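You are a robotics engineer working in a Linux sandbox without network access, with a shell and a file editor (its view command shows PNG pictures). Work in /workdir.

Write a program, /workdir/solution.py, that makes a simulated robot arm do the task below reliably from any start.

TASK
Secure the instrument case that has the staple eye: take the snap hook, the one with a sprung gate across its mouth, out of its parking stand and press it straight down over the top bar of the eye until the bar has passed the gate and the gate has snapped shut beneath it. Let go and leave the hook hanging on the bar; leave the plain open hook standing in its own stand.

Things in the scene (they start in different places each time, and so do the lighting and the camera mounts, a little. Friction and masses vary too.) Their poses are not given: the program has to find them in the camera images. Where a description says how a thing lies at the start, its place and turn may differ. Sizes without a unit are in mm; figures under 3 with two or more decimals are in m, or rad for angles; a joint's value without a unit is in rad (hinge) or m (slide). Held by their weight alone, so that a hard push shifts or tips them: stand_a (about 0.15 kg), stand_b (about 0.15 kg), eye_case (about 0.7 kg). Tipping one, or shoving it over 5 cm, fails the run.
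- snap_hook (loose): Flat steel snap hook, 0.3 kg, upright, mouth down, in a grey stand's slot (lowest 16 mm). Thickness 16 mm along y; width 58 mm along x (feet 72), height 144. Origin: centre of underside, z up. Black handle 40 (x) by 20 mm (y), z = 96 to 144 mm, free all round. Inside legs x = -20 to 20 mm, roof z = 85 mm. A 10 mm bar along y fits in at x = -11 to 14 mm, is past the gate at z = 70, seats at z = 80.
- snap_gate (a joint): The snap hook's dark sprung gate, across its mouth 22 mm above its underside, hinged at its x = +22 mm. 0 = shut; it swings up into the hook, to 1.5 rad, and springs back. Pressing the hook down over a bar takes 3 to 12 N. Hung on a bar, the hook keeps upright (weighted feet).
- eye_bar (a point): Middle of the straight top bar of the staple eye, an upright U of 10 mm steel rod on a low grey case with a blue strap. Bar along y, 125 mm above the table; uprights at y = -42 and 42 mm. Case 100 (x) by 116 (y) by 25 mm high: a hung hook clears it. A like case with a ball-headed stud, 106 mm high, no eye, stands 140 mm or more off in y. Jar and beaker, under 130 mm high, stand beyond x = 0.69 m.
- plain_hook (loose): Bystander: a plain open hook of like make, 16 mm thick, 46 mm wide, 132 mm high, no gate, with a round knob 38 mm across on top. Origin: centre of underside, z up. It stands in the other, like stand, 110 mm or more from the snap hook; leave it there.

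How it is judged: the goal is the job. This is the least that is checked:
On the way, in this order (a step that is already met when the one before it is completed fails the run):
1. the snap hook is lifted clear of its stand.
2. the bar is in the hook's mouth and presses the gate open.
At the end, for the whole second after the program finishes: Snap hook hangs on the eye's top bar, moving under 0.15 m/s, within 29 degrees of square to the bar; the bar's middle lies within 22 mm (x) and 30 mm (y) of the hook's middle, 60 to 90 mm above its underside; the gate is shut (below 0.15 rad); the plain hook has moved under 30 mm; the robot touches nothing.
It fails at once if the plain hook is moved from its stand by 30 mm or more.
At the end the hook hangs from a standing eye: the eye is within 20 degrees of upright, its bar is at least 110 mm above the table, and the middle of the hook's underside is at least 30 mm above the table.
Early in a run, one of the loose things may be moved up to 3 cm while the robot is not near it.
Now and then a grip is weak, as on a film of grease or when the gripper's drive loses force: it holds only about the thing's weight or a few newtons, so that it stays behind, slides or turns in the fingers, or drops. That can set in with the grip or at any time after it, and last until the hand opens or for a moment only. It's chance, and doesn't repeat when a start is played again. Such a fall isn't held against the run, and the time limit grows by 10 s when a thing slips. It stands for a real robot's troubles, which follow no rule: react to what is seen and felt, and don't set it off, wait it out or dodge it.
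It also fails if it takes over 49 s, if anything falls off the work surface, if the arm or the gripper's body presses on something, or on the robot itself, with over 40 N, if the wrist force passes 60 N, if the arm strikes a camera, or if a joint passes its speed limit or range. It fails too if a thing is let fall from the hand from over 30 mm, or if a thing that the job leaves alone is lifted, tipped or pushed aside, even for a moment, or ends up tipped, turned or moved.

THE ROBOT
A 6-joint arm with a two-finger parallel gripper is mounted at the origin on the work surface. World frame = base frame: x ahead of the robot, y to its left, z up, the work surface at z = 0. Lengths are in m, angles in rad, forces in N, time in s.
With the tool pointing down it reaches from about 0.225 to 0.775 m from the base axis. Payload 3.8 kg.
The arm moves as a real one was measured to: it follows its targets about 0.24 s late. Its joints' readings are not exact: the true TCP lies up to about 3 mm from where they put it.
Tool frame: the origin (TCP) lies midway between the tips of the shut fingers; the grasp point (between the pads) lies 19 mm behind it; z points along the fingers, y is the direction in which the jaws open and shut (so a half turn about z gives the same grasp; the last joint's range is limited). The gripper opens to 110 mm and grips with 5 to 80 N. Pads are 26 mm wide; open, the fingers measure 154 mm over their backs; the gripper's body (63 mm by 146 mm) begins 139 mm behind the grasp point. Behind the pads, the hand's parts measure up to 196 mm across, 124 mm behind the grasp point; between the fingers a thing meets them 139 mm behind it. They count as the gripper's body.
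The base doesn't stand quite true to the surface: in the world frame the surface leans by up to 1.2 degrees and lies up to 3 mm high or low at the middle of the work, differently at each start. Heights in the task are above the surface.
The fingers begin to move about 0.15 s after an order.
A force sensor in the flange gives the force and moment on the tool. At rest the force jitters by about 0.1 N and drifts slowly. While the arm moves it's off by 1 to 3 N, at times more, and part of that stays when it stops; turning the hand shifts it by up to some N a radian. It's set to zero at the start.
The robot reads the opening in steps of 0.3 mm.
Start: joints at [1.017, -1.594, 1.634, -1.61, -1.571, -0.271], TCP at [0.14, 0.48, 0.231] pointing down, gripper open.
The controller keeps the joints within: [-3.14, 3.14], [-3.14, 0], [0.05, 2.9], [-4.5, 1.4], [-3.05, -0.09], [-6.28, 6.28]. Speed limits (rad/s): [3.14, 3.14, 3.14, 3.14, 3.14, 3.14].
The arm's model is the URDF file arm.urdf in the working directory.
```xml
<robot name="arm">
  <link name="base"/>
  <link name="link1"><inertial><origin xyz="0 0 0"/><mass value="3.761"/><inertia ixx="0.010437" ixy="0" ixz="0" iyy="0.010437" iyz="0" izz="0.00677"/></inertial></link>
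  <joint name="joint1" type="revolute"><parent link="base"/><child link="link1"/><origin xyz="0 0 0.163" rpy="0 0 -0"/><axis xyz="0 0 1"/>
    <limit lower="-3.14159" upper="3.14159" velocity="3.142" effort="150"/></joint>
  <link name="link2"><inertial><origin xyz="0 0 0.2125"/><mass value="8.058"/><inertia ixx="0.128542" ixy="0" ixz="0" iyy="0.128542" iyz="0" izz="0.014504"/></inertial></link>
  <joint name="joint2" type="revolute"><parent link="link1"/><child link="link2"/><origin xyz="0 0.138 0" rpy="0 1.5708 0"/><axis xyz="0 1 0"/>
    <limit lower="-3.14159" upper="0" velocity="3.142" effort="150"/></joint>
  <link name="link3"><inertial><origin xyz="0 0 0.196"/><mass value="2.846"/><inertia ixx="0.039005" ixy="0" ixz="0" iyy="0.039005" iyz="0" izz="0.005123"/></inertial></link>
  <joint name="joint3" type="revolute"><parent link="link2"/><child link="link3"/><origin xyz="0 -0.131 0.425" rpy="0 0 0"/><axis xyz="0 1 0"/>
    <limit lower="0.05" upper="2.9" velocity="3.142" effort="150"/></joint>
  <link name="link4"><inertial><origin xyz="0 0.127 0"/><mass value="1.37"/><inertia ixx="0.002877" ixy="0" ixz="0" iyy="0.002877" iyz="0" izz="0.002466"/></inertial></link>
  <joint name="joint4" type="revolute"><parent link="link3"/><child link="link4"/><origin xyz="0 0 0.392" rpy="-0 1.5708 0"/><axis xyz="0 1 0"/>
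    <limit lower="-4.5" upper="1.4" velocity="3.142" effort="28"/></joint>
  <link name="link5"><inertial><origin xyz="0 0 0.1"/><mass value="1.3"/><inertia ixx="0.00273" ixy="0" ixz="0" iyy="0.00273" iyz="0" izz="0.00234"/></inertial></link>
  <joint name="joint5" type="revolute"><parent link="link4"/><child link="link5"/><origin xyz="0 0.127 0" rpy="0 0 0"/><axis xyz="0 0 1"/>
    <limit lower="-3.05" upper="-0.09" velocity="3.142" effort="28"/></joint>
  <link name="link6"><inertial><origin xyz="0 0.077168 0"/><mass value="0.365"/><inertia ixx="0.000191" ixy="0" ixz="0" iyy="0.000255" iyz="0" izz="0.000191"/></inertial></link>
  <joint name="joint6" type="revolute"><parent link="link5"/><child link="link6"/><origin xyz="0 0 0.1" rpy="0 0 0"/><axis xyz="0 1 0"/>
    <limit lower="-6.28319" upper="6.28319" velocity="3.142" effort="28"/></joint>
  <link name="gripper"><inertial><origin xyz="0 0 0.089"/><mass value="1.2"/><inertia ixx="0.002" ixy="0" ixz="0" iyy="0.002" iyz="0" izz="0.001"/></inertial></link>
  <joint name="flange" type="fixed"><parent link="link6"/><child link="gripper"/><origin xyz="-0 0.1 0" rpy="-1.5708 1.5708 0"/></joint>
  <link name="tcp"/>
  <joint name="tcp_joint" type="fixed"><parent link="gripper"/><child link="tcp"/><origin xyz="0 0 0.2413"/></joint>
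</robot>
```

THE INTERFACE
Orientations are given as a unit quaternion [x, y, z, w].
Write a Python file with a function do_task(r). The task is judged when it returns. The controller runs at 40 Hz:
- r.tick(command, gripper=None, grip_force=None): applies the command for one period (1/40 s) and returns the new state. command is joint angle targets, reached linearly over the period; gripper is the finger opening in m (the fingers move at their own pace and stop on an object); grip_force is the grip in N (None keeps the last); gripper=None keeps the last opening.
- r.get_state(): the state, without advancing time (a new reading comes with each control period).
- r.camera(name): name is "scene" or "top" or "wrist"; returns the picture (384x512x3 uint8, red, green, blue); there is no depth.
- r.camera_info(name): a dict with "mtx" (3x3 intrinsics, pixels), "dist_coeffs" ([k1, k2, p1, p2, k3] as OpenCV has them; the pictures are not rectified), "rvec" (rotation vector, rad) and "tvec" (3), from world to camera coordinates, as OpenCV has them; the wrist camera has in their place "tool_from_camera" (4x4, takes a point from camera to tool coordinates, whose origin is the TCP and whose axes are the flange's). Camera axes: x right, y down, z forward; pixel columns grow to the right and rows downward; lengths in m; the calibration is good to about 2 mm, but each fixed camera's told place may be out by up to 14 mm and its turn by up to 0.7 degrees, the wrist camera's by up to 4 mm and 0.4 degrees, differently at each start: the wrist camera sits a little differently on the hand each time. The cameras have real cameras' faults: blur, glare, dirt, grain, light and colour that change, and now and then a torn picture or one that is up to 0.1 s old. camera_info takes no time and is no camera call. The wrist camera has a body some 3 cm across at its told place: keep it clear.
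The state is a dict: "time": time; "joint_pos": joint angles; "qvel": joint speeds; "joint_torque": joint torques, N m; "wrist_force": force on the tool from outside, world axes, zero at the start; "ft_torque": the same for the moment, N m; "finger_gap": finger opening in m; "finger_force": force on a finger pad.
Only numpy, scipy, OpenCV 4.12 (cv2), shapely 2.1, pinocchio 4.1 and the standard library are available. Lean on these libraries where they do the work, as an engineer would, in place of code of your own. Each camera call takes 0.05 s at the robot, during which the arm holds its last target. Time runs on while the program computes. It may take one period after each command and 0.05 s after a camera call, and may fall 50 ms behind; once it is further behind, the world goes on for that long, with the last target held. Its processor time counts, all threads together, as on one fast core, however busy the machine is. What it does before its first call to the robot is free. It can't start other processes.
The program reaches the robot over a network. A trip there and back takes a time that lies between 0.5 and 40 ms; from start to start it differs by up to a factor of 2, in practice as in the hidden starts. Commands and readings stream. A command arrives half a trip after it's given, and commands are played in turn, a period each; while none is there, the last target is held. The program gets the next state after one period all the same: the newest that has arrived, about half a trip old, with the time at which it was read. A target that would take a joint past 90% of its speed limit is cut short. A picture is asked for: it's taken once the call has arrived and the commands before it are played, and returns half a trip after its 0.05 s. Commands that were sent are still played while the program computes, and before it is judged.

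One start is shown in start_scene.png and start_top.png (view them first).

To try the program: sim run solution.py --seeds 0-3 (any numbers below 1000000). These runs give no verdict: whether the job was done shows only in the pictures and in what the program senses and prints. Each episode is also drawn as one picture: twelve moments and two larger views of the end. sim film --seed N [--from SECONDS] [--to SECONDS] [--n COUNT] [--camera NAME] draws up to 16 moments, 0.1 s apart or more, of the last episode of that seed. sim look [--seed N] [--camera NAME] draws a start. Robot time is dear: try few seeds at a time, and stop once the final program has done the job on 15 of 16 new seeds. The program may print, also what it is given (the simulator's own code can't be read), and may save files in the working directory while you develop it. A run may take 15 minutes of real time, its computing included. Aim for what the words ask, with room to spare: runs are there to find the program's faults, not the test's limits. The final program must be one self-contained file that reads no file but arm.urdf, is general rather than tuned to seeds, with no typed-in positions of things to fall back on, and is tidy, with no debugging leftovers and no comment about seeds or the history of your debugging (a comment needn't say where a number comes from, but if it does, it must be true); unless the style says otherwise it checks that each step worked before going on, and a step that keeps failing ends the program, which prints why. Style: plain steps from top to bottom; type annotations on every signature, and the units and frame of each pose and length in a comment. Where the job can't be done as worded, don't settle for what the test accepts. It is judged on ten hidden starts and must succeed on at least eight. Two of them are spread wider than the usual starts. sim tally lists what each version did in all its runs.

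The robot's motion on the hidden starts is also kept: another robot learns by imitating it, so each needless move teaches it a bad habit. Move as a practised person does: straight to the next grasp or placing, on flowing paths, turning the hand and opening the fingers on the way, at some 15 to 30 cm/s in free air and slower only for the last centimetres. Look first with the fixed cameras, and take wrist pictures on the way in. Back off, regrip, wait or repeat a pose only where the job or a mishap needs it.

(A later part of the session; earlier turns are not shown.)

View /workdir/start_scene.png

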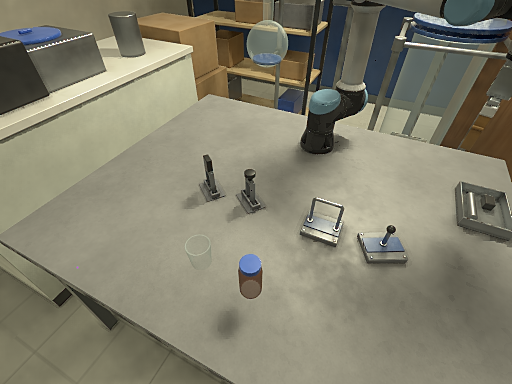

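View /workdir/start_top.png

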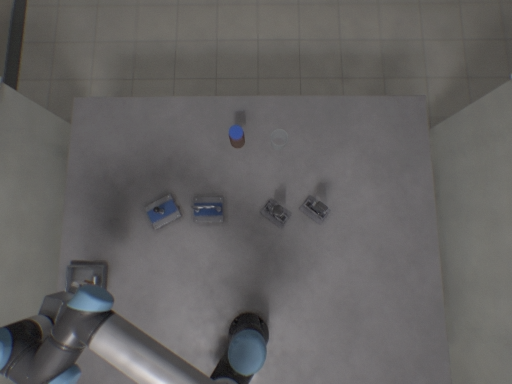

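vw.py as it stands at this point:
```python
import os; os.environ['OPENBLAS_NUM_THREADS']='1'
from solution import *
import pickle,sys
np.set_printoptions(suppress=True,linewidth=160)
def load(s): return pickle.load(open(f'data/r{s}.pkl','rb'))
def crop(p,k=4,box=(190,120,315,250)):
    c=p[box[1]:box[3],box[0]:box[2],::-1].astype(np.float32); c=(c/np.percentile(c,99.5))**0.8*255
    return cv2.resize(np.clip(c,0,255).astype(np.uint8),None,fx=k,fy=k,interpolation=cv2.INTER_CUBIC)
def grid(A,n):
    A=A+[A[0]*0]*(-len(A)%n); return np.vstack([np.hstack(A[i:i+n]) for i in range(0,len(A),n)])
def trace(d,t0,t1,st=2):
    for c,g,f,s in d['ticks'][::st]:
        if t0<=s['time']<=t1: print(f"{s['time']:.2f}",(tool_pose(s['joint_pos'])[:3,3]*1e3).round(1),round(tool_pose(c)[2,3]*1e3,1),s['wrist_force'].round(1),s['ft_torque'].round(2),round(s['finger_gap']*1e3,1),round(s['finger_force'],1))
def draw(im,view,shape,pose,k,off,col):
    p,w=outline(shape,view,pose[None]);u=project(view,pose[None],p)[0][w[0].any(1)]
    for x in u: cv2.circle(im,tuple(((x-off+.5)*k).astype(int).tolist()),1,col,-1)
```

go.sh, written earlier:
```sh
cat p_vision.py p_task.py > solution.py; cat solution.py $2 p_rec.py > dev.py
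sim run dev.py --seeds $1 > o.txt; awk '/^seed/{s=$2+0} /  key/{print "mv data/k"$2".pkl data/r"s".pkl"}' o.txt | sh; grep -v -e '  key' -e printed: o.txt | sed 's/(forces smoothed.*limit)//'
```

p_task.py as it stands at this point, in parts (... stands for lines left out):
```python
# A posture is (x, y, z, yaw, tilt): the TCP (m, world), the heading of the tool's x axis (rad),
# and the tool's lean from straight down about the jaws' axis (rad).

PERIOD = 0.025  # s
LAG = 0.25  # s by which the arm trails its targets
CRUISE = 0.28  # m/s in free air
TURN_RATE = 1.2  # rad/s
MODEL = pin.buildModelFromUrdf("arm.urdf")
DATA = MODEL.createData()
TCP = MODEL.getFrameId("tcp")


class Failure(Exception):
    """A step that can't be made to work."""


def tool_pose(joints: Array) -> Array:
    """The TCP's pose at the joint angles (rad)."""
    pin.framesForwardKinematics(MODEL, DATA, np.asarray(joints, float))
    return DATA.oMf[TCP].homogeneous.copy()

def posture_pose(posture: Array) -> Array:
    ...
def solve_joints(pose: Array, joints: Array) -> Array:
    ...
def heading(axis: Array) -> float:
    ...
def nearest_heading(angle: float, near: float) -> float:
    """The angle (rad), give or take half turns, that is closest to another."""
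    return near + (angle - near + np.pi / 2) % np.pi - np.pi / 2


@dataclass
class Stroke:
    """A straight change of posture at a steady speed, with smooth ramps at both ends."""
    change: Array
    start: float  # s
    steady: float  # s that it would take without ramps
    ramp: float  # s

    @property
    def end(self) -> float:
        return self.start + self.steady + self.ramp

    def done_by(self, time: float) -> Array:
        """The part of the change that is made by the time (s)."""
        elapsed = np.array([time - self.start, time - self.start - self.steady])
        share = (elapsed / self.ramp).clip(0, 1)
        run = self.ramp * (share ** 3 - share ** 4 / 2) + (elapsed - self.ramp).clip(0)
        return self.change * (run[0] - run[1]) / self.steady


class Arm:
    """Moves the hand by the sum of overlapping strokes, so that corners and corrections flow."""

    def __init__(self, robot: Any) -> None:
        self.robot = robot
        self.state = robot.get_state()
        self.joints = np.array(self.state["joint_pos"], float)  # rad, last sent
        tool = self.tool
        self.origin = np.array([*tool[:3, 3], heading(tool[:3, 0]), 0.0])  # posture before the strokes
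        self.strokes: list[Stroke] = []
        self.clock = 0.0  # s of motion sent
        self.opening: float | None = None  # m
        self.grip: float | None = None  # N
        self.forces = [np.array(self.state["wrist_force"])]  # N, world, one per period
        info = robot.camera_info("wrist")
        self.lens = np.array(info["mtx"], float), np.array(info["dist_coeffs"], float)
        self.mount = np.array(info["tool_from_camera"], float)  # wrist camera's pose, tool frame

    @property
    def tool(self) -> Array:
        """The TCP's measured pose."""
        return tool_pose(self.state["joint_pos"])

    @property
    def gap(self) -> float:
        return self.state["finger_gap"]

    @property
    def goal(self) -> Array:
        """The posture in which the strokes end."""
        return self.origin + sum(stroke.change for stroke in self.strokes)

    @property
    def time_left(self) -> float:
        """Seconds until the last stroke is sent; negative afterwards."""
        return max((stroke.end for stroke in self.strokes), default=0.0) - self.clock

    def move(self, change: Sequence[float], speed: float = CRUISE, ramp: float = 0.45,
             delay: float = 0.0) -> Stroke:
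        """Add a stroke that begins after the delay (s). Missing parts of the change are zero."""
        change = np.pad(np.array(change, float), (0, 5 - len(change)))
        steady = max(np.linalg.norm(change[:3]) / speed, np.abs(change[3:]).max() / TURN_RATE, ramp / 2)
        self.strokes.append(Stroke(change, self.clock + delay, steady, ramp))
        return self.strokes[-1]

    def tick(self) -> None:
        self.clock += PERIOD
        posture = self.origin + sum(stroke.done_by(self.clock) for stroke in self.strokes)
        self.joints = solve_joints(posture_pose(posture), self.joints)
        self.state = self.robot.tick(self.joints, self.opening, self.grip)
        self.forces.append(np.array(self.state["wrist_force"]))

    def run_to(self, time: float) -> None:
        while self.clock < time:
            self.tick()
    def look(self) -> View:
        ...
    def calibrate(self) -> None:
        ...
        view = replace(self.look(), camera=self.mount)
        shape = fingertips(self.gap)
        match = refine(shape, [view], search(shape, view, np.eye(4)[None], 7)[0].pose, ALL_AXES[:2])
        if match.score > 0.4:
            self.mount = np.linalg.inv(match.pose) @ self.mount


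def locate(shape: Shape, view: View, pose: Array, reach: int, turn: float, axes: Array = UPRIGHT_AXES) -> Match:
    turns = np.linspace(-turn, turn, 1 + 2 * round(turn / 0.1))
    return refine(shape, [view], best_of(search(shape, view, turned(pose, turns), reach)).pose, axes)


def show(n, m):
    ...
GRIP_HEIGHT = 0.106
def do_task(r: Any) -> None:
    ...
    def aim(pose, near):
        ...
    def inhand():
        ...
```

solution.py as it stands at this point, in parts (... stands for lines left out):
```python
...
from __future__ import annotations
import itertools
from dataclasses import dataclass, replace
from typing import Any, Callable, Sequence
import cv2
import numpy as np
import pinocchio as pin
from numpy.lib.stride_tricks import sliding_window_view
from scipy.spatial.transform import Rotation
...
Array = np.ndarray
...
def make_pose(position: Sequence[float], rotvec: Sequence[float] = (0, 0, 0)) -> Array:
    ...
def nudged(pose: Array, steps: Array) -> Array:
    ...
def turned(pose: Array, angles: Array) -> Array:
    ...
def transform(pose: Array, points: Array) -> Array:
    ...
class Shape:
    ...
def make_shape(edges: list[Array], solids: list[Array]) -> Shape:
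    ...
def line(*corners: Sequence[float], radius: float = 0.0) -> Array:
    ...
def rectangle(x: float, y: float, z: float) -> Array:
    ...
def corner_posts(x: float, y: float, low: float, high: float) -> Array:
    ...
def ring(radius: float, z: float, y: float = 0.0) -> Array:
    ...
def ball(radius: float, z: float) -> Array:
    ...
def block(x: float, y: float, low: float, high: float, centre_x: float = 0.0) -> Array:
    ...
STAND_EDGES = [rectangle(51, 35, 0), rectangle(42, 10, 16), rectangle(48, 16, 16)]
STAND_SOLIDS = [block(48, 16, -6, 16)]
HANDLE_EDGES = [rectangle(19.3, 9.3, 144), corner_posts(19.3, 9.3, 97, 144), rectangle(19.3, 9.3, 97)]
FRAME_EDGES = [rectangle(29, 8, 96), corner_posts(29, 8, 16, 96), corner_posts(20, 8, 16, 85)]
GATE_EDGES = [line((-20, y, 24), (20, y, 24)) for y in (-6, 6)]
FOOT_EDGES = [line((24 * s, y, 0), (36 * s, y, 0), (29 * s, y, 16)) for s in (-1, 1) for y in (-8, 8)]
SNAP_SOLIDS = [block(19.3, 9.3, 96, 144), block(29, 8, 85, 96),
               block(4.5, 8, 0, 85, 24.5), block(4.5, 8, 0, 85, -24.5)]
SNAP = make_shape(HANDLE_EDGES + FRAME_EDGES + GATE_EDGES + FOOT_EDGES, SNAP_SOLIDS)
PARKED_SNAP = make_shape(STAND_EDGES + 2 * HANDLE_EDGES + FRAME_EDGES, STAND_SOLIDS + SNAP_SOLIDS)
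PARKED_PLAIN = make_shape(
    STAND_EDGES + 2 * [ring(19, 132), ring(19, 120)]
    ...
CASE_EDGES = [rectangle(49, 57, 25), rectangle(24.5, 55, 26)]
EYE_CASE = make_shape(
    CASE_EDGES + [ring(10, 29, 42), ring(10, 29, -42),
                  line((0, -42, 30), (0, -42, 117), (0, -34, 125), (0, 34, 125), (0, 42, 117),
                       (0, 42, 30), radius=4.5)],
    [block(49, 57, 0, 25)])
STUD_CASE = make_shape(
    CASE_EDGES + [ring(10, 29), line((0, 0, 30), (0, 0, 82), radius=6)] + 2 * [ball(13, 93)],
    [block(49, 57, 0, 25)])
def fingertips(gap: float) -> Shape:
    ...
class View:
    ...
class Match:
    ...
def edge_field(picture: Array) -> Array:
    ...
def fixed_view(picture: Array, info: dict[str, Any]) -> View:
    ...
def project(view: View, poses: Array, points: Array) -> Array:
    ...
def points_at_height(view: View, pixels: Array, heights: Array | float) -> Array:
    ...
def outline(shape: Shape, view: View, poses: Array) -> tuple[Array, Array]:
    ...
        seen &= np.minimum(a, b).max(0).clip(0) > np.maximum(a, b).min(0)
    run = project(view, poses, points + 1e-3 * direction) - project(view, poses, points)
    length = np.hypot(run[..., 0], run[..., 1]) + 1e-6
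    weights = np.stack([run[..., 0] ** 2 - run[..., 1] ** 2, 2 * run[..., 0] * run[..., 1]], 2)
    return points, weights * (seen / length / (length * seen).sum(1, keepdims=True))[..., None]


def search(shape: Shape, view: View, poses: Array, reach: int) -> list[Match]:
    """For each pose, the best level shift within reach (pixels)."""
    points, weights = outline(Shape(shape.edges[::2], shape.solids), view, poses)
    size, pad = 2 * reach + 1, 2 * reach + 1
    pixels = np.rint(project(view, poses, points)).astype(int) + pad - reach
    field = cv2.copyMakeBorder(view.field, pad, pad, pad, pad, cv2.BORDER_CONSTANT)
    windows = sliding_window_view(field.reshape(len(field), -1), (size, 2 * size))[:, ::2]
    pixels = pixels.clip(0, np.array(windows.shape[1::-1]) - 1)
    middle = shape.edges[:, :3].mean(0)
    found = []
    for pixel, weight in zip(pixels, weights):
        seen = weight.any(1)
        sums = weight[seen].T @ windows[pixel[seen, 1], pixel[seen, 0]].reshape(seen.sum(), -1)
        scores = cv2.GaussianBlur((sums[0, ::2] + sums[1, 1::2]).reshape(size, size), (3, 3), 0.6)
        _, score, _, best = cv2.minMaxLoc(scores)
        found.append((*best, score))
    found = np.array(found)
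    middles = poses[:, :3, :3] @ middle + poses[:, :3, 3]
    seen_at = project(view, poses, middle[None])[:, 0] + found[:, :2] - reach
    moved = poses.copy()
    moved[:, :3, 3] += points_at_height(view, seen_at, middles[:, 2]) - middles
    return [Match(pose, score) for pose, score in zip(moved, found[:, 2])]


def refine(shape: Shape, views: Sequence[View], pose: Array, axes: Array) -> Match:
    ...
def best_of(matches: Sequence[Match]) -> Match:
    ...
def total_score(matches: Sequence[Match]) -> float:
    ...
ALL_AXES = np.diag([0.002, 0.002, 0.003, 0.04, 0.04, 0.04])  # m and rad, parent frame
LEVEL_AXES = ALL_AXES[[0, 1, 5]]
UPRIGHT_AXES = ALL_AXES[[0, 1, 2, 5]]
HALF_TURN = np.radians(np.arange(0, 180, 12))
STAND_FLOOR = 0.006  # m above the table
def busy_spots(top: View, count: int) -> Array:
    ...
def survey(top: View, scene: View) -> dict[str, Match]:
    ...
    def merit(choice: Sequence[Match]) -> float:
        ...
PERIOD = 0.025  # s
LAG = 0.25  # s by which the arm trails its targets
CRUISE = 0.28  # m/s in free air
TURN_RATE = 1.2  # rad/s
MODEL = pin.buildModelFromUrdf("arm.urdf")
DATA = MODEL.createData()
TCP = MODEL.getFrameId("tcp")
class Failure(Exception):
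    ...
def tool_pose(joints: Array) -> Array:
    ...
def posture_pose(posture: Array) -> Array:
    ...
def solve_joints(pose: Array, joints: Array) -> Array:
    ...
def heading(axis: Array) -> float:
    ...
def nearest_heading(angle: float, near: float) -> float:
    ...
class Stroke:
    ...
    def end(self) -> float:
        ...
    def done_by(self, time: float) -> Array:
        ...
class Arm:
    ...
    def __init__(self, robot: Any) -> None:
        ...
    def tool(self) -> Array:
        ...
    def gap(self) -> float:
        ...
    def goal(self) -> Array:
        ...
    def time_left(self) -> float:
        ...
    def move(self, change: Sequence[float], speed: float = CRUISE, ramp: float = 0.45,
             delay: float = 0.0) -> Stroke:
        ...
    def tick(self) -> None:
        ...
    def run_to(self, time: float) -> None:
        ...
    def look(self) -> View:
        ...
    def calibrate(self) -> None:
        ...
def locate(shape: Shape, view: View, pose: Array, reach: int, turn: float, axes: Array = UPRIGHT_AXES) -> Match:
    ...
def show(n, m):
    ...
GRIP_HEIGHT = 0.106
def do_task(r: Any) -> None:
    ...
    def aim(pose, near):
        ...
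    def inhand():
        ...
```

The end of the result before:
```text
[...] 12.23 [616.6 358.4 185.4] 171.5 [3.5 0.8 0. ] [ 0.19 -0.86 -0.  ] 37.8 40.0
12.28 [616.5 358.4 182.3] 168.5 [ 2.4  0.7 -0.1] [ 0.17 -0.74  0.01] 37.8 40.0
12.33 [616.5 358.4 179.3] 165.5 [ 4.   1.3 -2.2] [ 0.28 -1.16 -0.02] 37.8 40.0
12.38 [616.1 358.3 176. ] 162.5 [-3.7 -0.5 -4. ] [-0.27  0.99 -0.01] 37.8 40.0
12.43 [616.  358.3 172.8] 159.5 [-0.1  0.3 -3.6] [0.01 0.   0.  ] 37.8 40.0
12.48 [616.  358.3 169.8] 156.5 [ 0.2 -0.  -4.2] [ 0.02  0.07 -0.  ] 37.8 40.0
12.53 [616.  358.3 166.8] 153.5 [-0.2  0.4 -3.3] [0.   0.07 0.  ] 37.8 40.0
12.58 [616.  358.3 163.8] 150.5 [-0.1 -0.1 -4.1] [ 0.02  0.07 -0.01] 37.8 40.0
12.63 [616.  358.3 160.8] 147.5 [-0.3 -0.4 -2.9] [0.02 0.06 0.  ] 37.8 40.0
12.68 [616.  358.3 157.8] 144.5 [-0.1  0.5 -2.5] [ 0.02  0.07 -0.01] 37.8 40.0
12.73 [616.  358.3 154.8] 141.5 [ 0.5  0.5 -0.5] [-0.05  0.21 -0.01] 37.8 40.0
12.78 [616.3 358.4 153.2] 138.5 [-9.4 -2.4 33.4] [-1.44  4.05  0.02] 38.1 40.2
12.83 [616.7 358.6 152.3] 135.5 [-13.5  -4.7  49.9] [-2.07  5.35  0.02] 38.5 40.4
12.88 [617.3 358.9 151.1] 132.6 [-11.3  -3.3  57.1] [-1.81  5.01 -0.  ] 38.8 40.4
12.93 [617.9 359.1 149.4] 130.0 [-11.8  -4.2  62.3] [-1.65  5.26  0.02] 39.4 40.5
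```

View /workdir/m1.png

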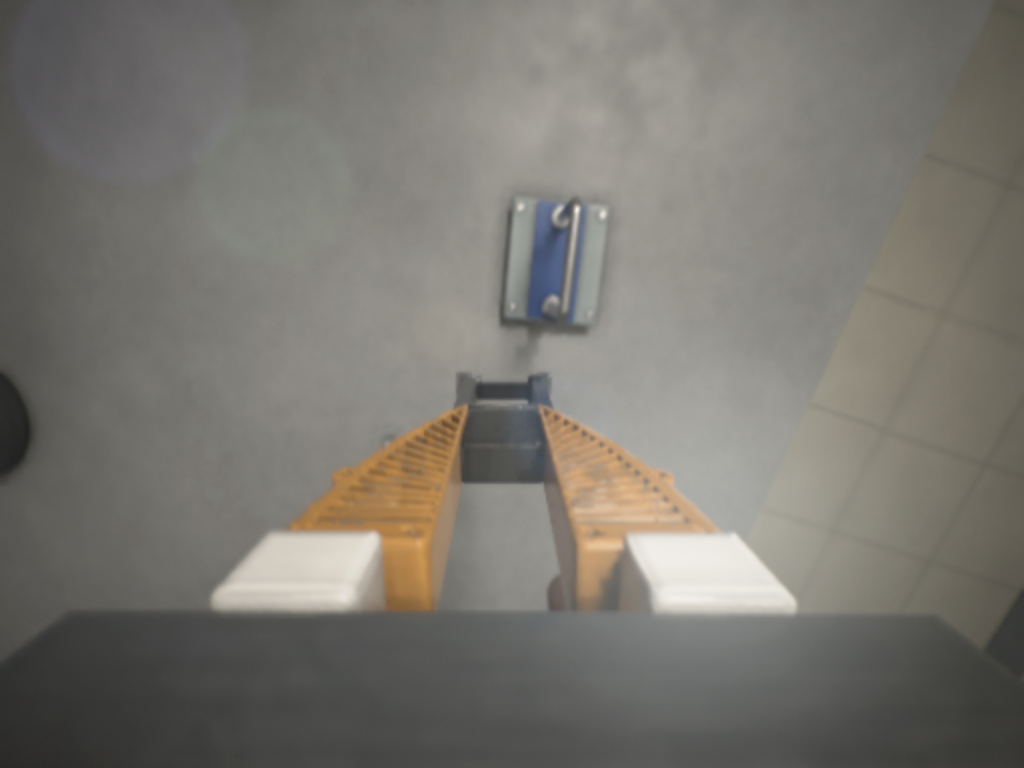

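```bash
cd /workdir; python - <<'E'
s=open('p_task.py').read()
s=s[:s.index('def locate(')]
s=s.replace('''    def done_by(''','''    def stretch(self, length: float) -> None:
        """Give it another length (m) at the same speed; it must not have begun to slow down."""
        factor = length / np.linalg.norm(self.change[:3])
        self.change, self.steady = self.change * factor, self.steady * factor

    def cut(self, time: float) -> None:
        """Begin to slow down at the time (s), if that is earlier than planned."""
        factor = np.clip((time - self.start) / self.steady, 1e-9, 1)
        self.change, self.steady = self.change * factor, self.steady * factor

    def done_by(''')
s=s.replace('''class Failure(Exception):
    """A step that can't be made to work."""
''','''class Mishap(Exception):
    """A step that didn't work."""
''')
a=s.index('    @property\n    def time_left');b=s.index('    def move(')
s=s[:a]+'''    @property
    def finish(self) -> float:
        """When (s) the last stroke ends."""
        return max((stroke.end for stroke in self.strokes), default=0.0)

    def force(self, periods: int = 2) -> Array:
        """Force on the tool (N, world), averaged over the last periods."""
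        return np.mean(self.forces[-periods:], 0)

'''+s[b:]
s=s.replace('''    def tick(self) -> None:''','''    def brake(self) -> None:
        """Slow down smoothly."""
        for stroke in self.strokes:
            stroke.cut(self.clock)

    def stop_at(self, height: float) -> None:
        """Drop the strokes at once and go to a height (m, world)."""
        self.origin = self.origin + sum(stroke.done_by(self.clock) for stroke in self.strokes)
        self.origin[2] = height
        self.strokes = []

    def tick(self) -> None:''')
s=s.replace('''        self.forces.append(np.array(self.state["wrist_force"]))
''','''        self.forces.append(np.array(self.state["wrist_force"]))
        if self.held is not None and self.gap < EMPTY_GAP:
            self.held = None
            raise Mishap("the hook slipped out of the fingers")
''')
s=s.replace('''        self.forces = [''','''        self.held: Array | None = None  # the hook's pose in the tool frame, while it is gripped
        self.forces = [''')
s=s.replace("MODEL = pin","EMPTY_GAP = 0.028  # m: below this opening the fingers have lost the handle\nMODEL = pin")
s+='''    def unobstructed(self, view: View) -> View:
        """The wrist view without the edges of the hand and of the hook in it."""
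        on_hand = replace(view, camera=self.mount)
        parts = [np.array([(x, side * (self.gap / 2 + out), z) for x in (-0.016, 0.016)  # m, tool frame
                           for out, z in ((-0.002, 0.003), (0.006, 0.003), (-0.002, -0.14), (0.055, -0.14))])
                 for side in (-1, 1)]
        if self.held is not None:
            parts.append(transform(self.held, SNAP.edges[:, :3] * [1.1, 1.4, 1]))
        field = view.field.copy()
        field[HAND_BODY_ROW:] = 0
        for part in parts:
            pixels = project(on_hand, np.eye(4)[None], part)[0].astype(np.int32)
            cv2.fillConvexPoly(field, cv2.convexHull(pixels), (0, 0))
        return replace(view, field=field)


# ------------------------------------------------------------------------------------ steps
HAND_BODY_ROW = 298
GRIP_HEIGHT = 0.108  # m: TCP above the hook's underside, 12 mm above its shoulders
GRIP_FORCE = 30.0  # N
OPENING = 0.08  # m: 20 mm of room on each side of the handle
APPROACH_HEIGHT = 0.215  # m, world: TCP, well above everything on the table
CARRY_HEIGHT = 0.165  # m, world: the hook's underside, above everything on the table
SEATED_HEIGHT = 0.045  # m: the hung hook's underside above the table
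GATE_TO_SEAT = 0.060  # m that the hook goes down from touching the gate to its seat
GOOD_SCORE = 0.22


def show(n, m):
    print(n, (m.pose[:3, 3] * 1e3).round(1), np.degrees(Rotation.from_matrix(m.pose[:3, :3]).as_euler("ZXY")).round(1), round(m.score, 2))


def locate(shape: Shape, view: View, pose: Array, reach: int, turn: float) -> Match:
    """Best match within reach (pixels) and turn (rad) of the pose, at the pose's height."""
    turns = np.linspace(-turn, turn, 1 + 2 * round(turn / 0.1))
    return refine(shape, [view], best_of(search(shape, view, turned(pose, turns), reach)).pose, LEVEL_AXES)


def sight(arm: Arm, name: str, shape: Shape, pose: Array, reach: int, turn: float) -> tuple[Array, View]:
    """The thing's pose as the wrist camera sees it, and the view. A bad picture is taken again."""
    for _ in range(3):
        view = arm.look()
        if arm.held is not None:
            follow_hook(arm, view)
        view = arm.unobstructed(view)
        match = locate(shape, view, pose, reach, turn)
        show(name, match)
        if match.score > GOOD_SCORE:
            return match.pose, view
        arm.run_to(arm.clock + 0.1)
        reach, turn = 40, 0.3
    raise Mishap(f"the wrist camera doesn't see the {name}")


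def follow_hook(arm: Arm, view: View) -> float:
    """Update the hook's pose in the hand from a wrist view; return how far (m) it slid out."""
    view = replace(view, camera=arm.mount)
    slides = np.arange(-0.012, 0.04, 0.002)
    poses = nudged(arm.held, np.outer(slides, [*-arm.held[:3, 2], 0, 0, 0]))
    scores = score(SNAP, view, poses)
    slide = slides[scores.argmax()]
    print("  slide", round(slide * 1e3), scores.max().round(2), scores[6].round(2), round(arm.gap * 1e3, 1), round(arm.state["finger_force"]))
    if scores.max() < np.interp(0, slides, scores) + 0.04:
        return 0.0
    arm.held = poses[scores.argmax()]
    return slide


def steer(arm: Arm, posture: Array) -> Array:
    """Bend the motion under way so that it ends above the posture; return the correction."""
    change = posture - arm.goal
    change[2] = 0
    arm.move(change, ramp=0.3)
    return change


def grip_posture(hook: Array, near: float) -> Array:
    """Posture for gripping the upright hook, with the yaw closest to near (rad)."""
    return np.array([*transform(hook, np.array([0, 0, GRIP_HEIGHT])),
                     nearest_heading(heading(hook[:3, 1]), near), 0])


def seat_posture(arm: Arm, eye: Array) -> Array:
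    """Posture in which the held hook is seated on the middle of the bar."""
    posture = np.array([0, 0, 0, nearest_heading(heading(eye[:3, 1]), arm.goal[3]), arm.goal[4]])
    seat = transform(posture_pose(posture) @ arm.held, np.array([0, 0, 0.080]))
    posture[:3] = eye[:3, 3] + [0, 0, 0.125] - seat
    return posture


def reach_parked_hook(arm: Arm, hook: Array, eye: Array) -> Array:
    """Bring the open fingers round the handle; return the hook's pose."""
    posture = grip_posture(hook, nearest_heading(heading(eye[:3, 1]), arm.goal[3]))
    across = arm.move([*posture[:2], APPROACH_HEIGHT, *posture[3:]] - arm.goal, ramp=0.6)
    arm.opening = OPENING
    arm.run_to(across.end - 0.45)
    hook, _ = sight(arm, "snap hook", PARKED_SNAP, hook, 40, 0.3)
    steer(arm, grip_posture(hook, arm.goal[3]))
    down = arm.move([0, 0, posture[2] - arm.goal[2]], 0.13, delay=max(0.0, across.end - 0.15 - arm.clock))
    heights = [hook[2, 3]]
    for time, reach in ((0.45, 14), (0.8, 6)):
        arm.run_to(down.start + time)
        hook, view = sight(arm, "snap hook", PARKED_SNAP, hook, reach, 0.1)
        m = refine(PARKED_SNAP, [view], hook, UPRIGHT_AXES); show("   z", m)
        heights.append(m.pose[2, 3])
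        steer(arm, grip_posture(hook, arm.goal[3]))
    hook[2, 3] = np.clip(np.mean(heights), STAND_FLOOR - 0.007, STAND_FLOOR + 0.01)
    arm.move(grip_posture(hook, arm.goal[3]) - arm.goal, ramp=0.2)
    return hook


def grip(arm: Arm, hook: Array) -> None:
    """Close on the handle as the hand comes to rest."""
    while abs(arm.tool[2, 3] - arm.goal[2]) > 0.006 and arm.clock < arm.finish + LAG:
        arm.tick()
    arm.opening, arm.grip = 0.0, GRIP_FORCE
    deadline = arm.clock + 1.0
    while arm.clock < deadline and arm.state["finger_force"] < GRIP_FORCE / 2:
        arm.tick()
    if not EMPTY_GAP < arm.gap < 0.046:
        raise Mishap(f"the fingers closed to {arm.gap * 1000:.0f} mm, not on the handle")
    arm.held = np.linalg.inv(posture_pose(arm.goal)) @ hook


def carry(arm: Arm, eye: Array) -> Array:
    """Lift the hook and bring it above the bar; return the eye case's pose."""
    m = refine(SNAP, [replace(arm.look(), camera=arm.mount)], arm.held, ALL_AXES[[0, 2]]); show("held", m)
    arm.held = m.pose
    up = arm.move([0, 0, seat_posture(arm, eye)[2] - SEATED_HEIGHT + CARRY_HEIGHT - arm.goal[2]], 0.22)
    arm.run_to(up.end - 0.45)
    follow_hook(arm, arm.look())
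    change = seat_posture(arm, eye) - arm.goal
    across = arm.move(change * [1, 1, 0, 1, 1], ramp=0.6)
    for time, reach, turn in ((-0.45, 30, 0.2), (0.0, 12, 0.1)):
        arm.run_to(across.end + time)
        eye, _ = sight(arm, "eye", EYE_CASE, eye, reach, turn)
        steer(arm, seat_posture(arm, eye))
    return eye


def press(arm: Arm, eye: Array) -> Array:
    """Press the hook down until the gate has snapped shut and the bar is seated."""
    for _ in range(3):
        down = arm.move([0, 0, seat_posture(arm, eye)[2] + 0.018 - arm.goal[2]], 0.06, ramp=0.35)
        arm.run_to(down.start + 0.45)
        eye, _ = sight(arm, "eye", EYE_CASE, eye, 8, 0.1)
        change = steer(arm, seat_posture(arm, eye))
        if abs(change[:3] @ eye[:3, 0]) < 0.005:
            break
        down.cut(arm.clock)
        arm.run_to(arm.finish)
    else:
        raise Mishap("the hook won't line up with the bar")
    seat = seat_posture(arm, eye)[2]
    while arm.tool[2, 3] > seat + GATE_TO_SEAT + 0.025:
        arm.tick()
    rest = arm.force(10)[2]
    while arm.force()[2] - rest < 1.5:
        if arm.clock > down.end + LAG:
            raise Mishap("the gate didn't meet the bar")
        arm.tick()
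    print("gate at", round((arm.tool[2, 3] - GATE_TO_SEAT - seat) * 1e3, 1))
    seat = arm.tool[2, 3] - GATE_TO_SEAT
    down.stretch(-down.change[2] + arm.goal[2] - seat - 0.006)
    creep = arm.move([0, 0, -0.03], 0.012, ramp=0.35, delay=down.end - down.ramp - arm.clock)
    opened = shut = False
    while True:
        arm.tick()
        push, above = arm.force()[2] - rest, arm.tool[2, 3] - seat
        opened |= push > 2 and above < GATE_TO_SEAT - 0.008
        shut |= opened and push < 1
        if above < 0.008 and push > (4 if shut else 16):
            break
        if push > 22 or arm.clock > creep.end:
            arm.stop_at(arm.tool[2, 3] + 0.002)
            raise Mishap("the bar didn't reach its seat")
    print("seat at", round(above * 1e3, 1), opened, shut)
    arm.stop_at(arm.tool[2, 3] + 0.0005)
    return eye


def release(arm: Arm, eye: Array) -> None:
    """Let go, rise, and check that the hook hangs on the bar."""
    hook = arm.tool @ arm.held
    arm.held, arm.opening = None, OPENING
    deadline = arm.clock + 0.8
    while arm.gap < 0.048 and arm.clock < deadline:
        arm.tick()
    up = arm.move([0, 0, 0.07], 0.18)
    arm.run_to(up.end + LAG)
    sight(arm, "hanging hook", SNAP, hook, 10, 0.2)


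def do_task(r: Any) -> None:
    arm = Arm(r)
    views = [fixed_view(r.camera(name), r.camera_info(name)) for name in ("top", "scene")]
    arm.calibrate()
    things = survey(*views)
    for k in things: show(k, things[k])
    hook, eye = things["snap"].pose, things["eye"].pose
    try:
        hook = reach_parked_hook(arm, hook, eye)
        grip(arm, hook)
        eye = carry(arm, eye)
        eye = press(arm, eye)
        release(arm, eye)
    except Mishap as e:
        print("MISHAP", e, arm.state["time"])
        arm.held = None
        arm.brake(); arm.opening = 0.11
        arm.run_to(arm.clock + 1.2)
        for n in ("wrist", "top", "scene"): r.camera(n)
'''
open('p_task.py','w').write(s)
s=open('p_vision.py').read()
s=s.replace('''def search(''','''def score(shape: Shape, view: View, poses: Array) -> Array:
    """How well the shape fits the view at each of the poses."""
    points, weights = outline(shape, view, poses)
    return (cv2.remap(view.field, project(view, poses, points), None, cv2.INTER_LINEAR) * weights).sum((1, 2))


def search(''').replace("_, score, _, best = cv2.minMaxLoc(scores)\n        found.append((*best, score))","_, peak, _, best = cv2.minMaxLoc(scores)\n        found.append((*best, peak))").replace("Match(pose, score) for pose, score in","Match(pose, peak) for pose, peak in")
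open('p_vision.py','w').write(s)
E
sh go.sh 2-5
```

```text
seed 2: ran (16.49 s, 0.18 s of it while the program computed)
  peaks : {'wrist_N': 5.83, 'joint_speed': 0.38}
    snap [ 507.5 -241.7    6. ] [42.3  0.   0. ] 0.34
    plain [528.3 -91.5   6. ] [29.2  0.   0. ] 0.33
    eye [606.  359.7   0. ] [12.  0.  0.] 0.43
    stud [539.   73.2   0. ] [-2.3  0.   0. ] 0.49
    snap hook [ 498.6 -257.     6. ] [36.6  0.   0. ] 0.36
    snap hook [ 495.  -253.4    6. ] [37.7  0.   0. ] 0.39
       z [ 495.  -253.4    6.8] [37.7  0.   0. ] 0.39
    snap hook [ 493.6 -252.7    6. ] [36.6  0.   0. ] 0.41
       z [ 493.6 -252.7    6. ] [36.6  0.   0. ] 0.41
    held [  6.5  -0.  124.5] [  90.    0. -180.] 0.32
      slide 0 0.34 0.34 38.1 30
      slide 0 0.39 0.39 38.1 30
    eye [618.9 367.2   0. ] [10.9  0.   0. ] 0.48
      slide 0 0.35 0.35 38.1 30
    eye [618.1 363.3   0. ] [12.  0.  0.] 0.35
      slide 0 0.37 0.37 38.1 30
    eye [616.9 360.9   0. ] [11.4  0.   0. ] 0.3
    gate at -3.2
    seat at 1.4 True True
    hanging hook [625.1 363.5  43.2] [ 9.1 -0.   0. ] 0.18
    hanging hook [641.9 371.2  43.2] [14.3 -0.   0. ] 0.1
    hanging hook [627.9 365.2  43.2] [18.9 -0.   0. ] 0.16
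    MISHAP the wrist camera doesn't see the hanging hook 13.8333
seed 3: ran (13.63 s, 0.17 s of it while the program computed)
  peaks : {'wrist_N': 7.64, 'joint_speed': 0.45}
    snap [ 508.9 -204.     6. ] [63.4  0.   0. ] 0.36
    plain [ 456.  -369.5    6. ] [42.9  0.   0. ] 0.36
    eye [566.7 145.6   0. ] [-0.  0.  0.] 0.43
    stud [563.5 312.    0. ] [45.1  0.   0. ] 0.44
    snap hook [ 508.2 -209.     6. ] [63.4  0.   0. ] 0.38
    snap hook [ 502.8 -204.9    6. ] [64.6  0.   0. ] 0.39
       z [ 503.3 -204.9   -3. ] [66.3  0.   0. ] 0.4
    snap hook [ 500.7 -203.5    6. ] [66.3  0.   0. ] 0.42
       z [ 502.7 -205.    -3. ] [65.7  0.   0. ] 0.44
    held [  2.   -0.  109.5] [ 90.   0. 180.] 0.44
      slide 0 0.41 0.41 38.1 30
      slide 0 0.44 0.44 38.1 30
    eye [585.8 144.4   0. ] [-1.7  0.   0. ] 0.5
      slide 0 0.34 0.34 38.1 30
    eye [582.7 140.5   0. ] [-2.9  0.   0. ] 0.31
      slide 0 0.35 0.35 38.1 30
    eye [582.1 138.6   0. ] [-0.6  0.   0. ] 0.27
    gate at -0.1
    seat at 1.4 True True
    hanging hook [589.5 137.6  46.4] [-1.1 -0.   0. ] 0.25
seed 4: ran (15.64 s, 0.26 s of it while the program computed)
  peaks : {'wrist_N': 8.16, 'joint_speed': 0.37}
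    snap [ 545.1 -394.6    6. ] [38.3  0.   0. ] 0.41
    plain [ 511.7 -112.     6. ] [33.7  0.   0. ] 0.37
    eye [616.5 238.5  -0. ] [24.  0.  0.] 0.46
    stud [568.5  41.8  -0. ] [28.  0.  0.] 0.48
    snap hook [ 560.9 -399.1    6. ] [36.6  0.   0. ] 0.46
    snap hook [ 557.8 -393.8    6. ] [36.  0.  0.] 0.43
       z [ 557.8 -394.3    4.5] [36.  0.  0.] 0.43
    snap hook [ 557.  -392.6    6. ] [35.4  0.   0. ] 0.44
       z [ 557.5 -393.1    3. ] [35.4  0.   0. ] 0.44
    held [  6.5   0.  123.8] [  90.    0. -180.] 0.45
      slide 0 0.42 0.42 38.1 30
      slide 0 0.48 0.48 38.1 30
    eye [647.  231.6  -0. ] [25.1  0.   0. ] 0.5
      slide 0 0.46 0.46 38.1 30
    eye [647.7 227.9  -0. ] [24.  0.  0.] 0.3
      slide 0 0.47 0.47 38.1 30
    eye [645.8 227.6  -0. ] [22.9  0.   0. ] 0.29
    gate at -16.5
    seat at 1.8 True True
    hanging hook [652.8 232.9  30.3] [24.  0.  0.] 0.29
seed 5: ran (13.42 s, 0.14 s of it while the program computed)
  peaks : {'wrist_N': 12.35, 'joint_speed': 0.42}
    snap [ 404.1 -224.2    6. ] [39.4  0.   0. ] 0.39
    plain [ 532.  -279.7    6. ] [34.3  0.   0. ] 0.36
    eye [487.7 172.7  -0. ] [20.  0.  0.] 0.39
    stud [464.4 357.4  -0. ] [24.6  0.   0. ] 0.41
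    snap hook [ 404.  -226.2    6. ] [38.9  0.   0. ] 0.4
    snap hook [ 401.9 -223.     6. ] [38.9  0.   0. ] 0.43
       z [ 401.9 -223.     5.3] [39.4  0.   0. ] 0.43
    snap hook [ 401.6 -221.4    6. ] [38.9  0.   0. ] 0.4
       z [ 401.6 -221.4    5.3] [38.3  0.   0. ] 0.4
    held [  0.5  -0.  111. ] [ 90.   0. 180.] 0.38
      slide -2 0.41 0.4 38.1 30
      slide -2 0.42 0.4 38.1 30
    eye [469.9 193.   -0. ] [18.3  0.   0. ] 0.45
      slide -4 0.36 0.33 38.1 30
    eye [464.7 189.1  -0. ] [19.4  0.   0. ] 0.32
      slide -4 0.38 0.34 38.1 30
    eye [464.7 186.1  -0. ] [18.8  0.   0. ] 0.26
    gate at 10.1
    seat at 2.7 True True
    hanging hook [472.4 190.4  57.8] [22.9 -0.   0. ] 0.22
seed 2 drawn, picture: /workdir/pics/film_30_2.png
seed 3 drawn, picture: /workdir/pics/film_30_3.png
seed 4 drawn, picture: /workdir/pics/film_30_4.png
seed 5 drawn, picture: /workdir/pics/film_30_5.png
4 run
```

View /workdir/pics/film_30_2.png

```bash
cd /workdir; python -c "
from vw import *
A=[]
for s in (2,3,4,5):
    d=load(s);P=d['pics']
    A+=[crop(P[i][1],3,(190,110,315,260)) for i in (5,6,9,10,11)]
cv2.imwrite('m1.png',grid(A,5))
trace(d,9.4,13,3)"
```

View /workdir/m1.png

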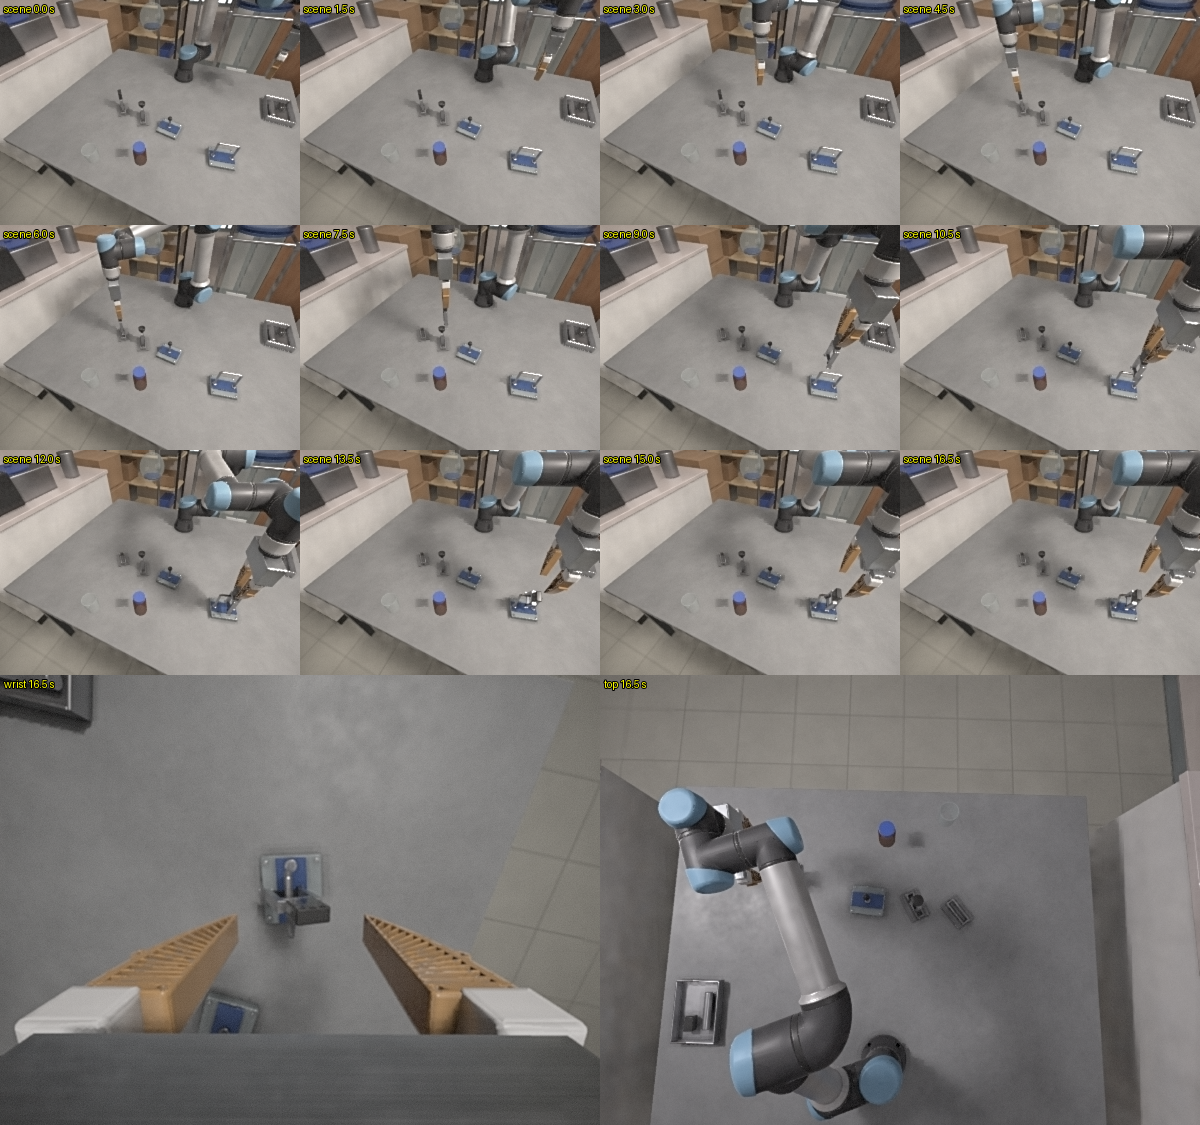

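```text
9.45 [464.4 186.7 228. ] 214.5 [-1.4 -1.5 -3.1] [-0.06  0.06 -0.01] 38.1 30.0
9.53 [464.5 186.7 223.5] 210.0 [-1.  -2.  -0.3] [-0.03  0.   -0.03] 38.1 30.0
9.60 [464.6 186.7 219.2] 205.5 [-0.7 -1.9  1.5] [ 0.03 -0.08 -0.01] 38.1 30.0
9.68 [464.8 186.7 214.9] 201.0 [ 0.1 -0.9  1.5] [ 0.1  -0.45  0.01] 38.1 30.0
9.75 [464.9 186.7 210.5] 196.5 [ 0.9 -1.4  1.7] [ 0.2 -0.8 -0. ] 38.1 30.0
9.82 [465.  186.7 206. ] 192.0 [ 0.7 -0.3  1.3] [ 0.28 -0.92  0.03] 38.1 30.0
9.90 [465.  186.7 201.5] 187.5 [ 0.7 -0.4  0.7] [ 0.2  -0.76  0.01] 38.1 30.0
9.97 [464.8 186.7 196.9] 183.0 [ 0.7 -0.7 -0. ] [ 0.15 -0.58 -0.02] 38.1 30.0
10.05 [464.7 186.7 192.3] 178.5 [-3.2 -2.3 -1.9] [-0.34  0.78  0.01] 37.8 30.1
10.12 [464.4 186.6 187.5] 174.2 [-1.1 -1.5 -3.1] [-0.05  0.08 -0.  ] 37.8 30.0
10.20 [464.4 186.6 183. ] 170.6 [-1.2 -1.3 -2.5] [-0.02  0.05  0.  ] 37.8 30.0
10.28 [464.4 186.6 178.7] 168.1 [-1.  -1.7 -3.6] [-0.05  0.04 -0.02] 37.8 30.0
10.35 [464.3 186.6 174.8] 166.6 [-1.7 -1.  -2.7] [-0.03  0.07  0.  ] 37.8 30.0
10.43 [464.3 186.6 171.7] 165.7 [-1.6 -0.4 -3.4] [0.01 0.11 0.04] 37.8 30.0
10.50 [464.3 186.6 169.3] 164.8 [-1.1 -0.1 -3.3] [-0.    0.06  0.02] 37.8 30.0
10.57 [464.3 186.6 167.5] 163.9 [-0.9 -1.9 -3.5] [-0.08  0.06 -0.03] 37.8 30.0
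10.65 [464.3 186.6 166.1] 163.0 [-1.5 -1.4 -3. ] [-0.06  0.06 -0.  ] 37.8 30.0
10.72 [464.3 186.6 165. ] 162.1 [-1.9 -2.6  4. ] [-0.31  0.63 -0.03] 37.8 30.0
10.80 [464.6 186.5 164.5] 165.3 [-4.6 -2.5 13.7] [-0.49  1.48  0.01] 38.1 30.0
10.88 [464.7 186.5 164.5] 165.3 [-4.4 -2.1 10.7] [-0.43  1.37 -0.  ] 38.1 30.0
10.95 [464.6 186.6 164.6] 165.3 [-1.1 -1.6  0.8] [-0.06  0.06  0.02] 47.3 0.0
11.03 [464.5 186.6 164.7] 165.4 [-1.2 -1.4  0.3] [-0.04 -0.    0.01] 70.4 0.2
11.10 [464.5 186.6 164.9] 166.8 [-0.7 -1.3  0.2] [-0.04 -0.02 -0.01] 77.9 0.1
11.18 [464.5 186.6 165.3] 170.8 [-1.1 -1.4 -0.1] [-0.08  0.06 -0.03] 79.5 0.0
11.25 [464.4 186.6 166.5] 178.1 [-0.9 -1.7 -0. ] [-0.1   0.02 -0.03] 79.9 0.0
11.32 [464.4 186.6 169.3] 188.6 [-0.6 -1.9 -1.2] [-0.12  0.05 -0.04] 79.9 0.0
11.40 [464.4 186.6 174.3] 201.3 [-1.4 -0.9 -1.4] [-0.08  0.09  0.02] 79.9 0.0
11.47 [464.5 186.6 181.9] 213.7 [-2.2 -1.1 -0.7] [-0.09  0.09  0.01] 79.9 0.0
11.55 [464.7 186.6 191.6] 223.7 [-0.8 -1.8 -0. ] [-0.07  0.04 -0.01] 79.9 0.0
11.62 [464.9 186.6 202.1] 230.5 [-1.2 -1.4  0.2] [-0.07  0.09  0.02] 79.9 0.0
11.70 [465.  186.6 212. ] 234.1 [-1.3 -0.6  0.5] [-0.03  0.07  0.04] 79.9 0.0
11.78 [465.  186.6 220.3] 235.2 [-1.5 -2.   0.1] [-0.12  0.11  0.01] 79.9 0.0
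11.85 [464.9 186.6 226.3] 235.3 [-1.2 -1.6  0.5] [-0.09  0.08 -0.01] 79.9 0.0
11.93 [464.8 186.6 230.2] 235.3 [-0.6 -1.2 -0.3] [-0.09  0.07 -0.  ] 79.9 0.0
12.00 [464.7 186.6 232.5] 235.3 [-0.8 -1.6  0.5] [-0.06  0.05 -0.  ] 79.9 0.0
12.07 [464.6 186.6 233.7] 235.3 [-1.1 -1.3 -0.7] [-0.12  0.09  0.01] 79.9 0.0
```

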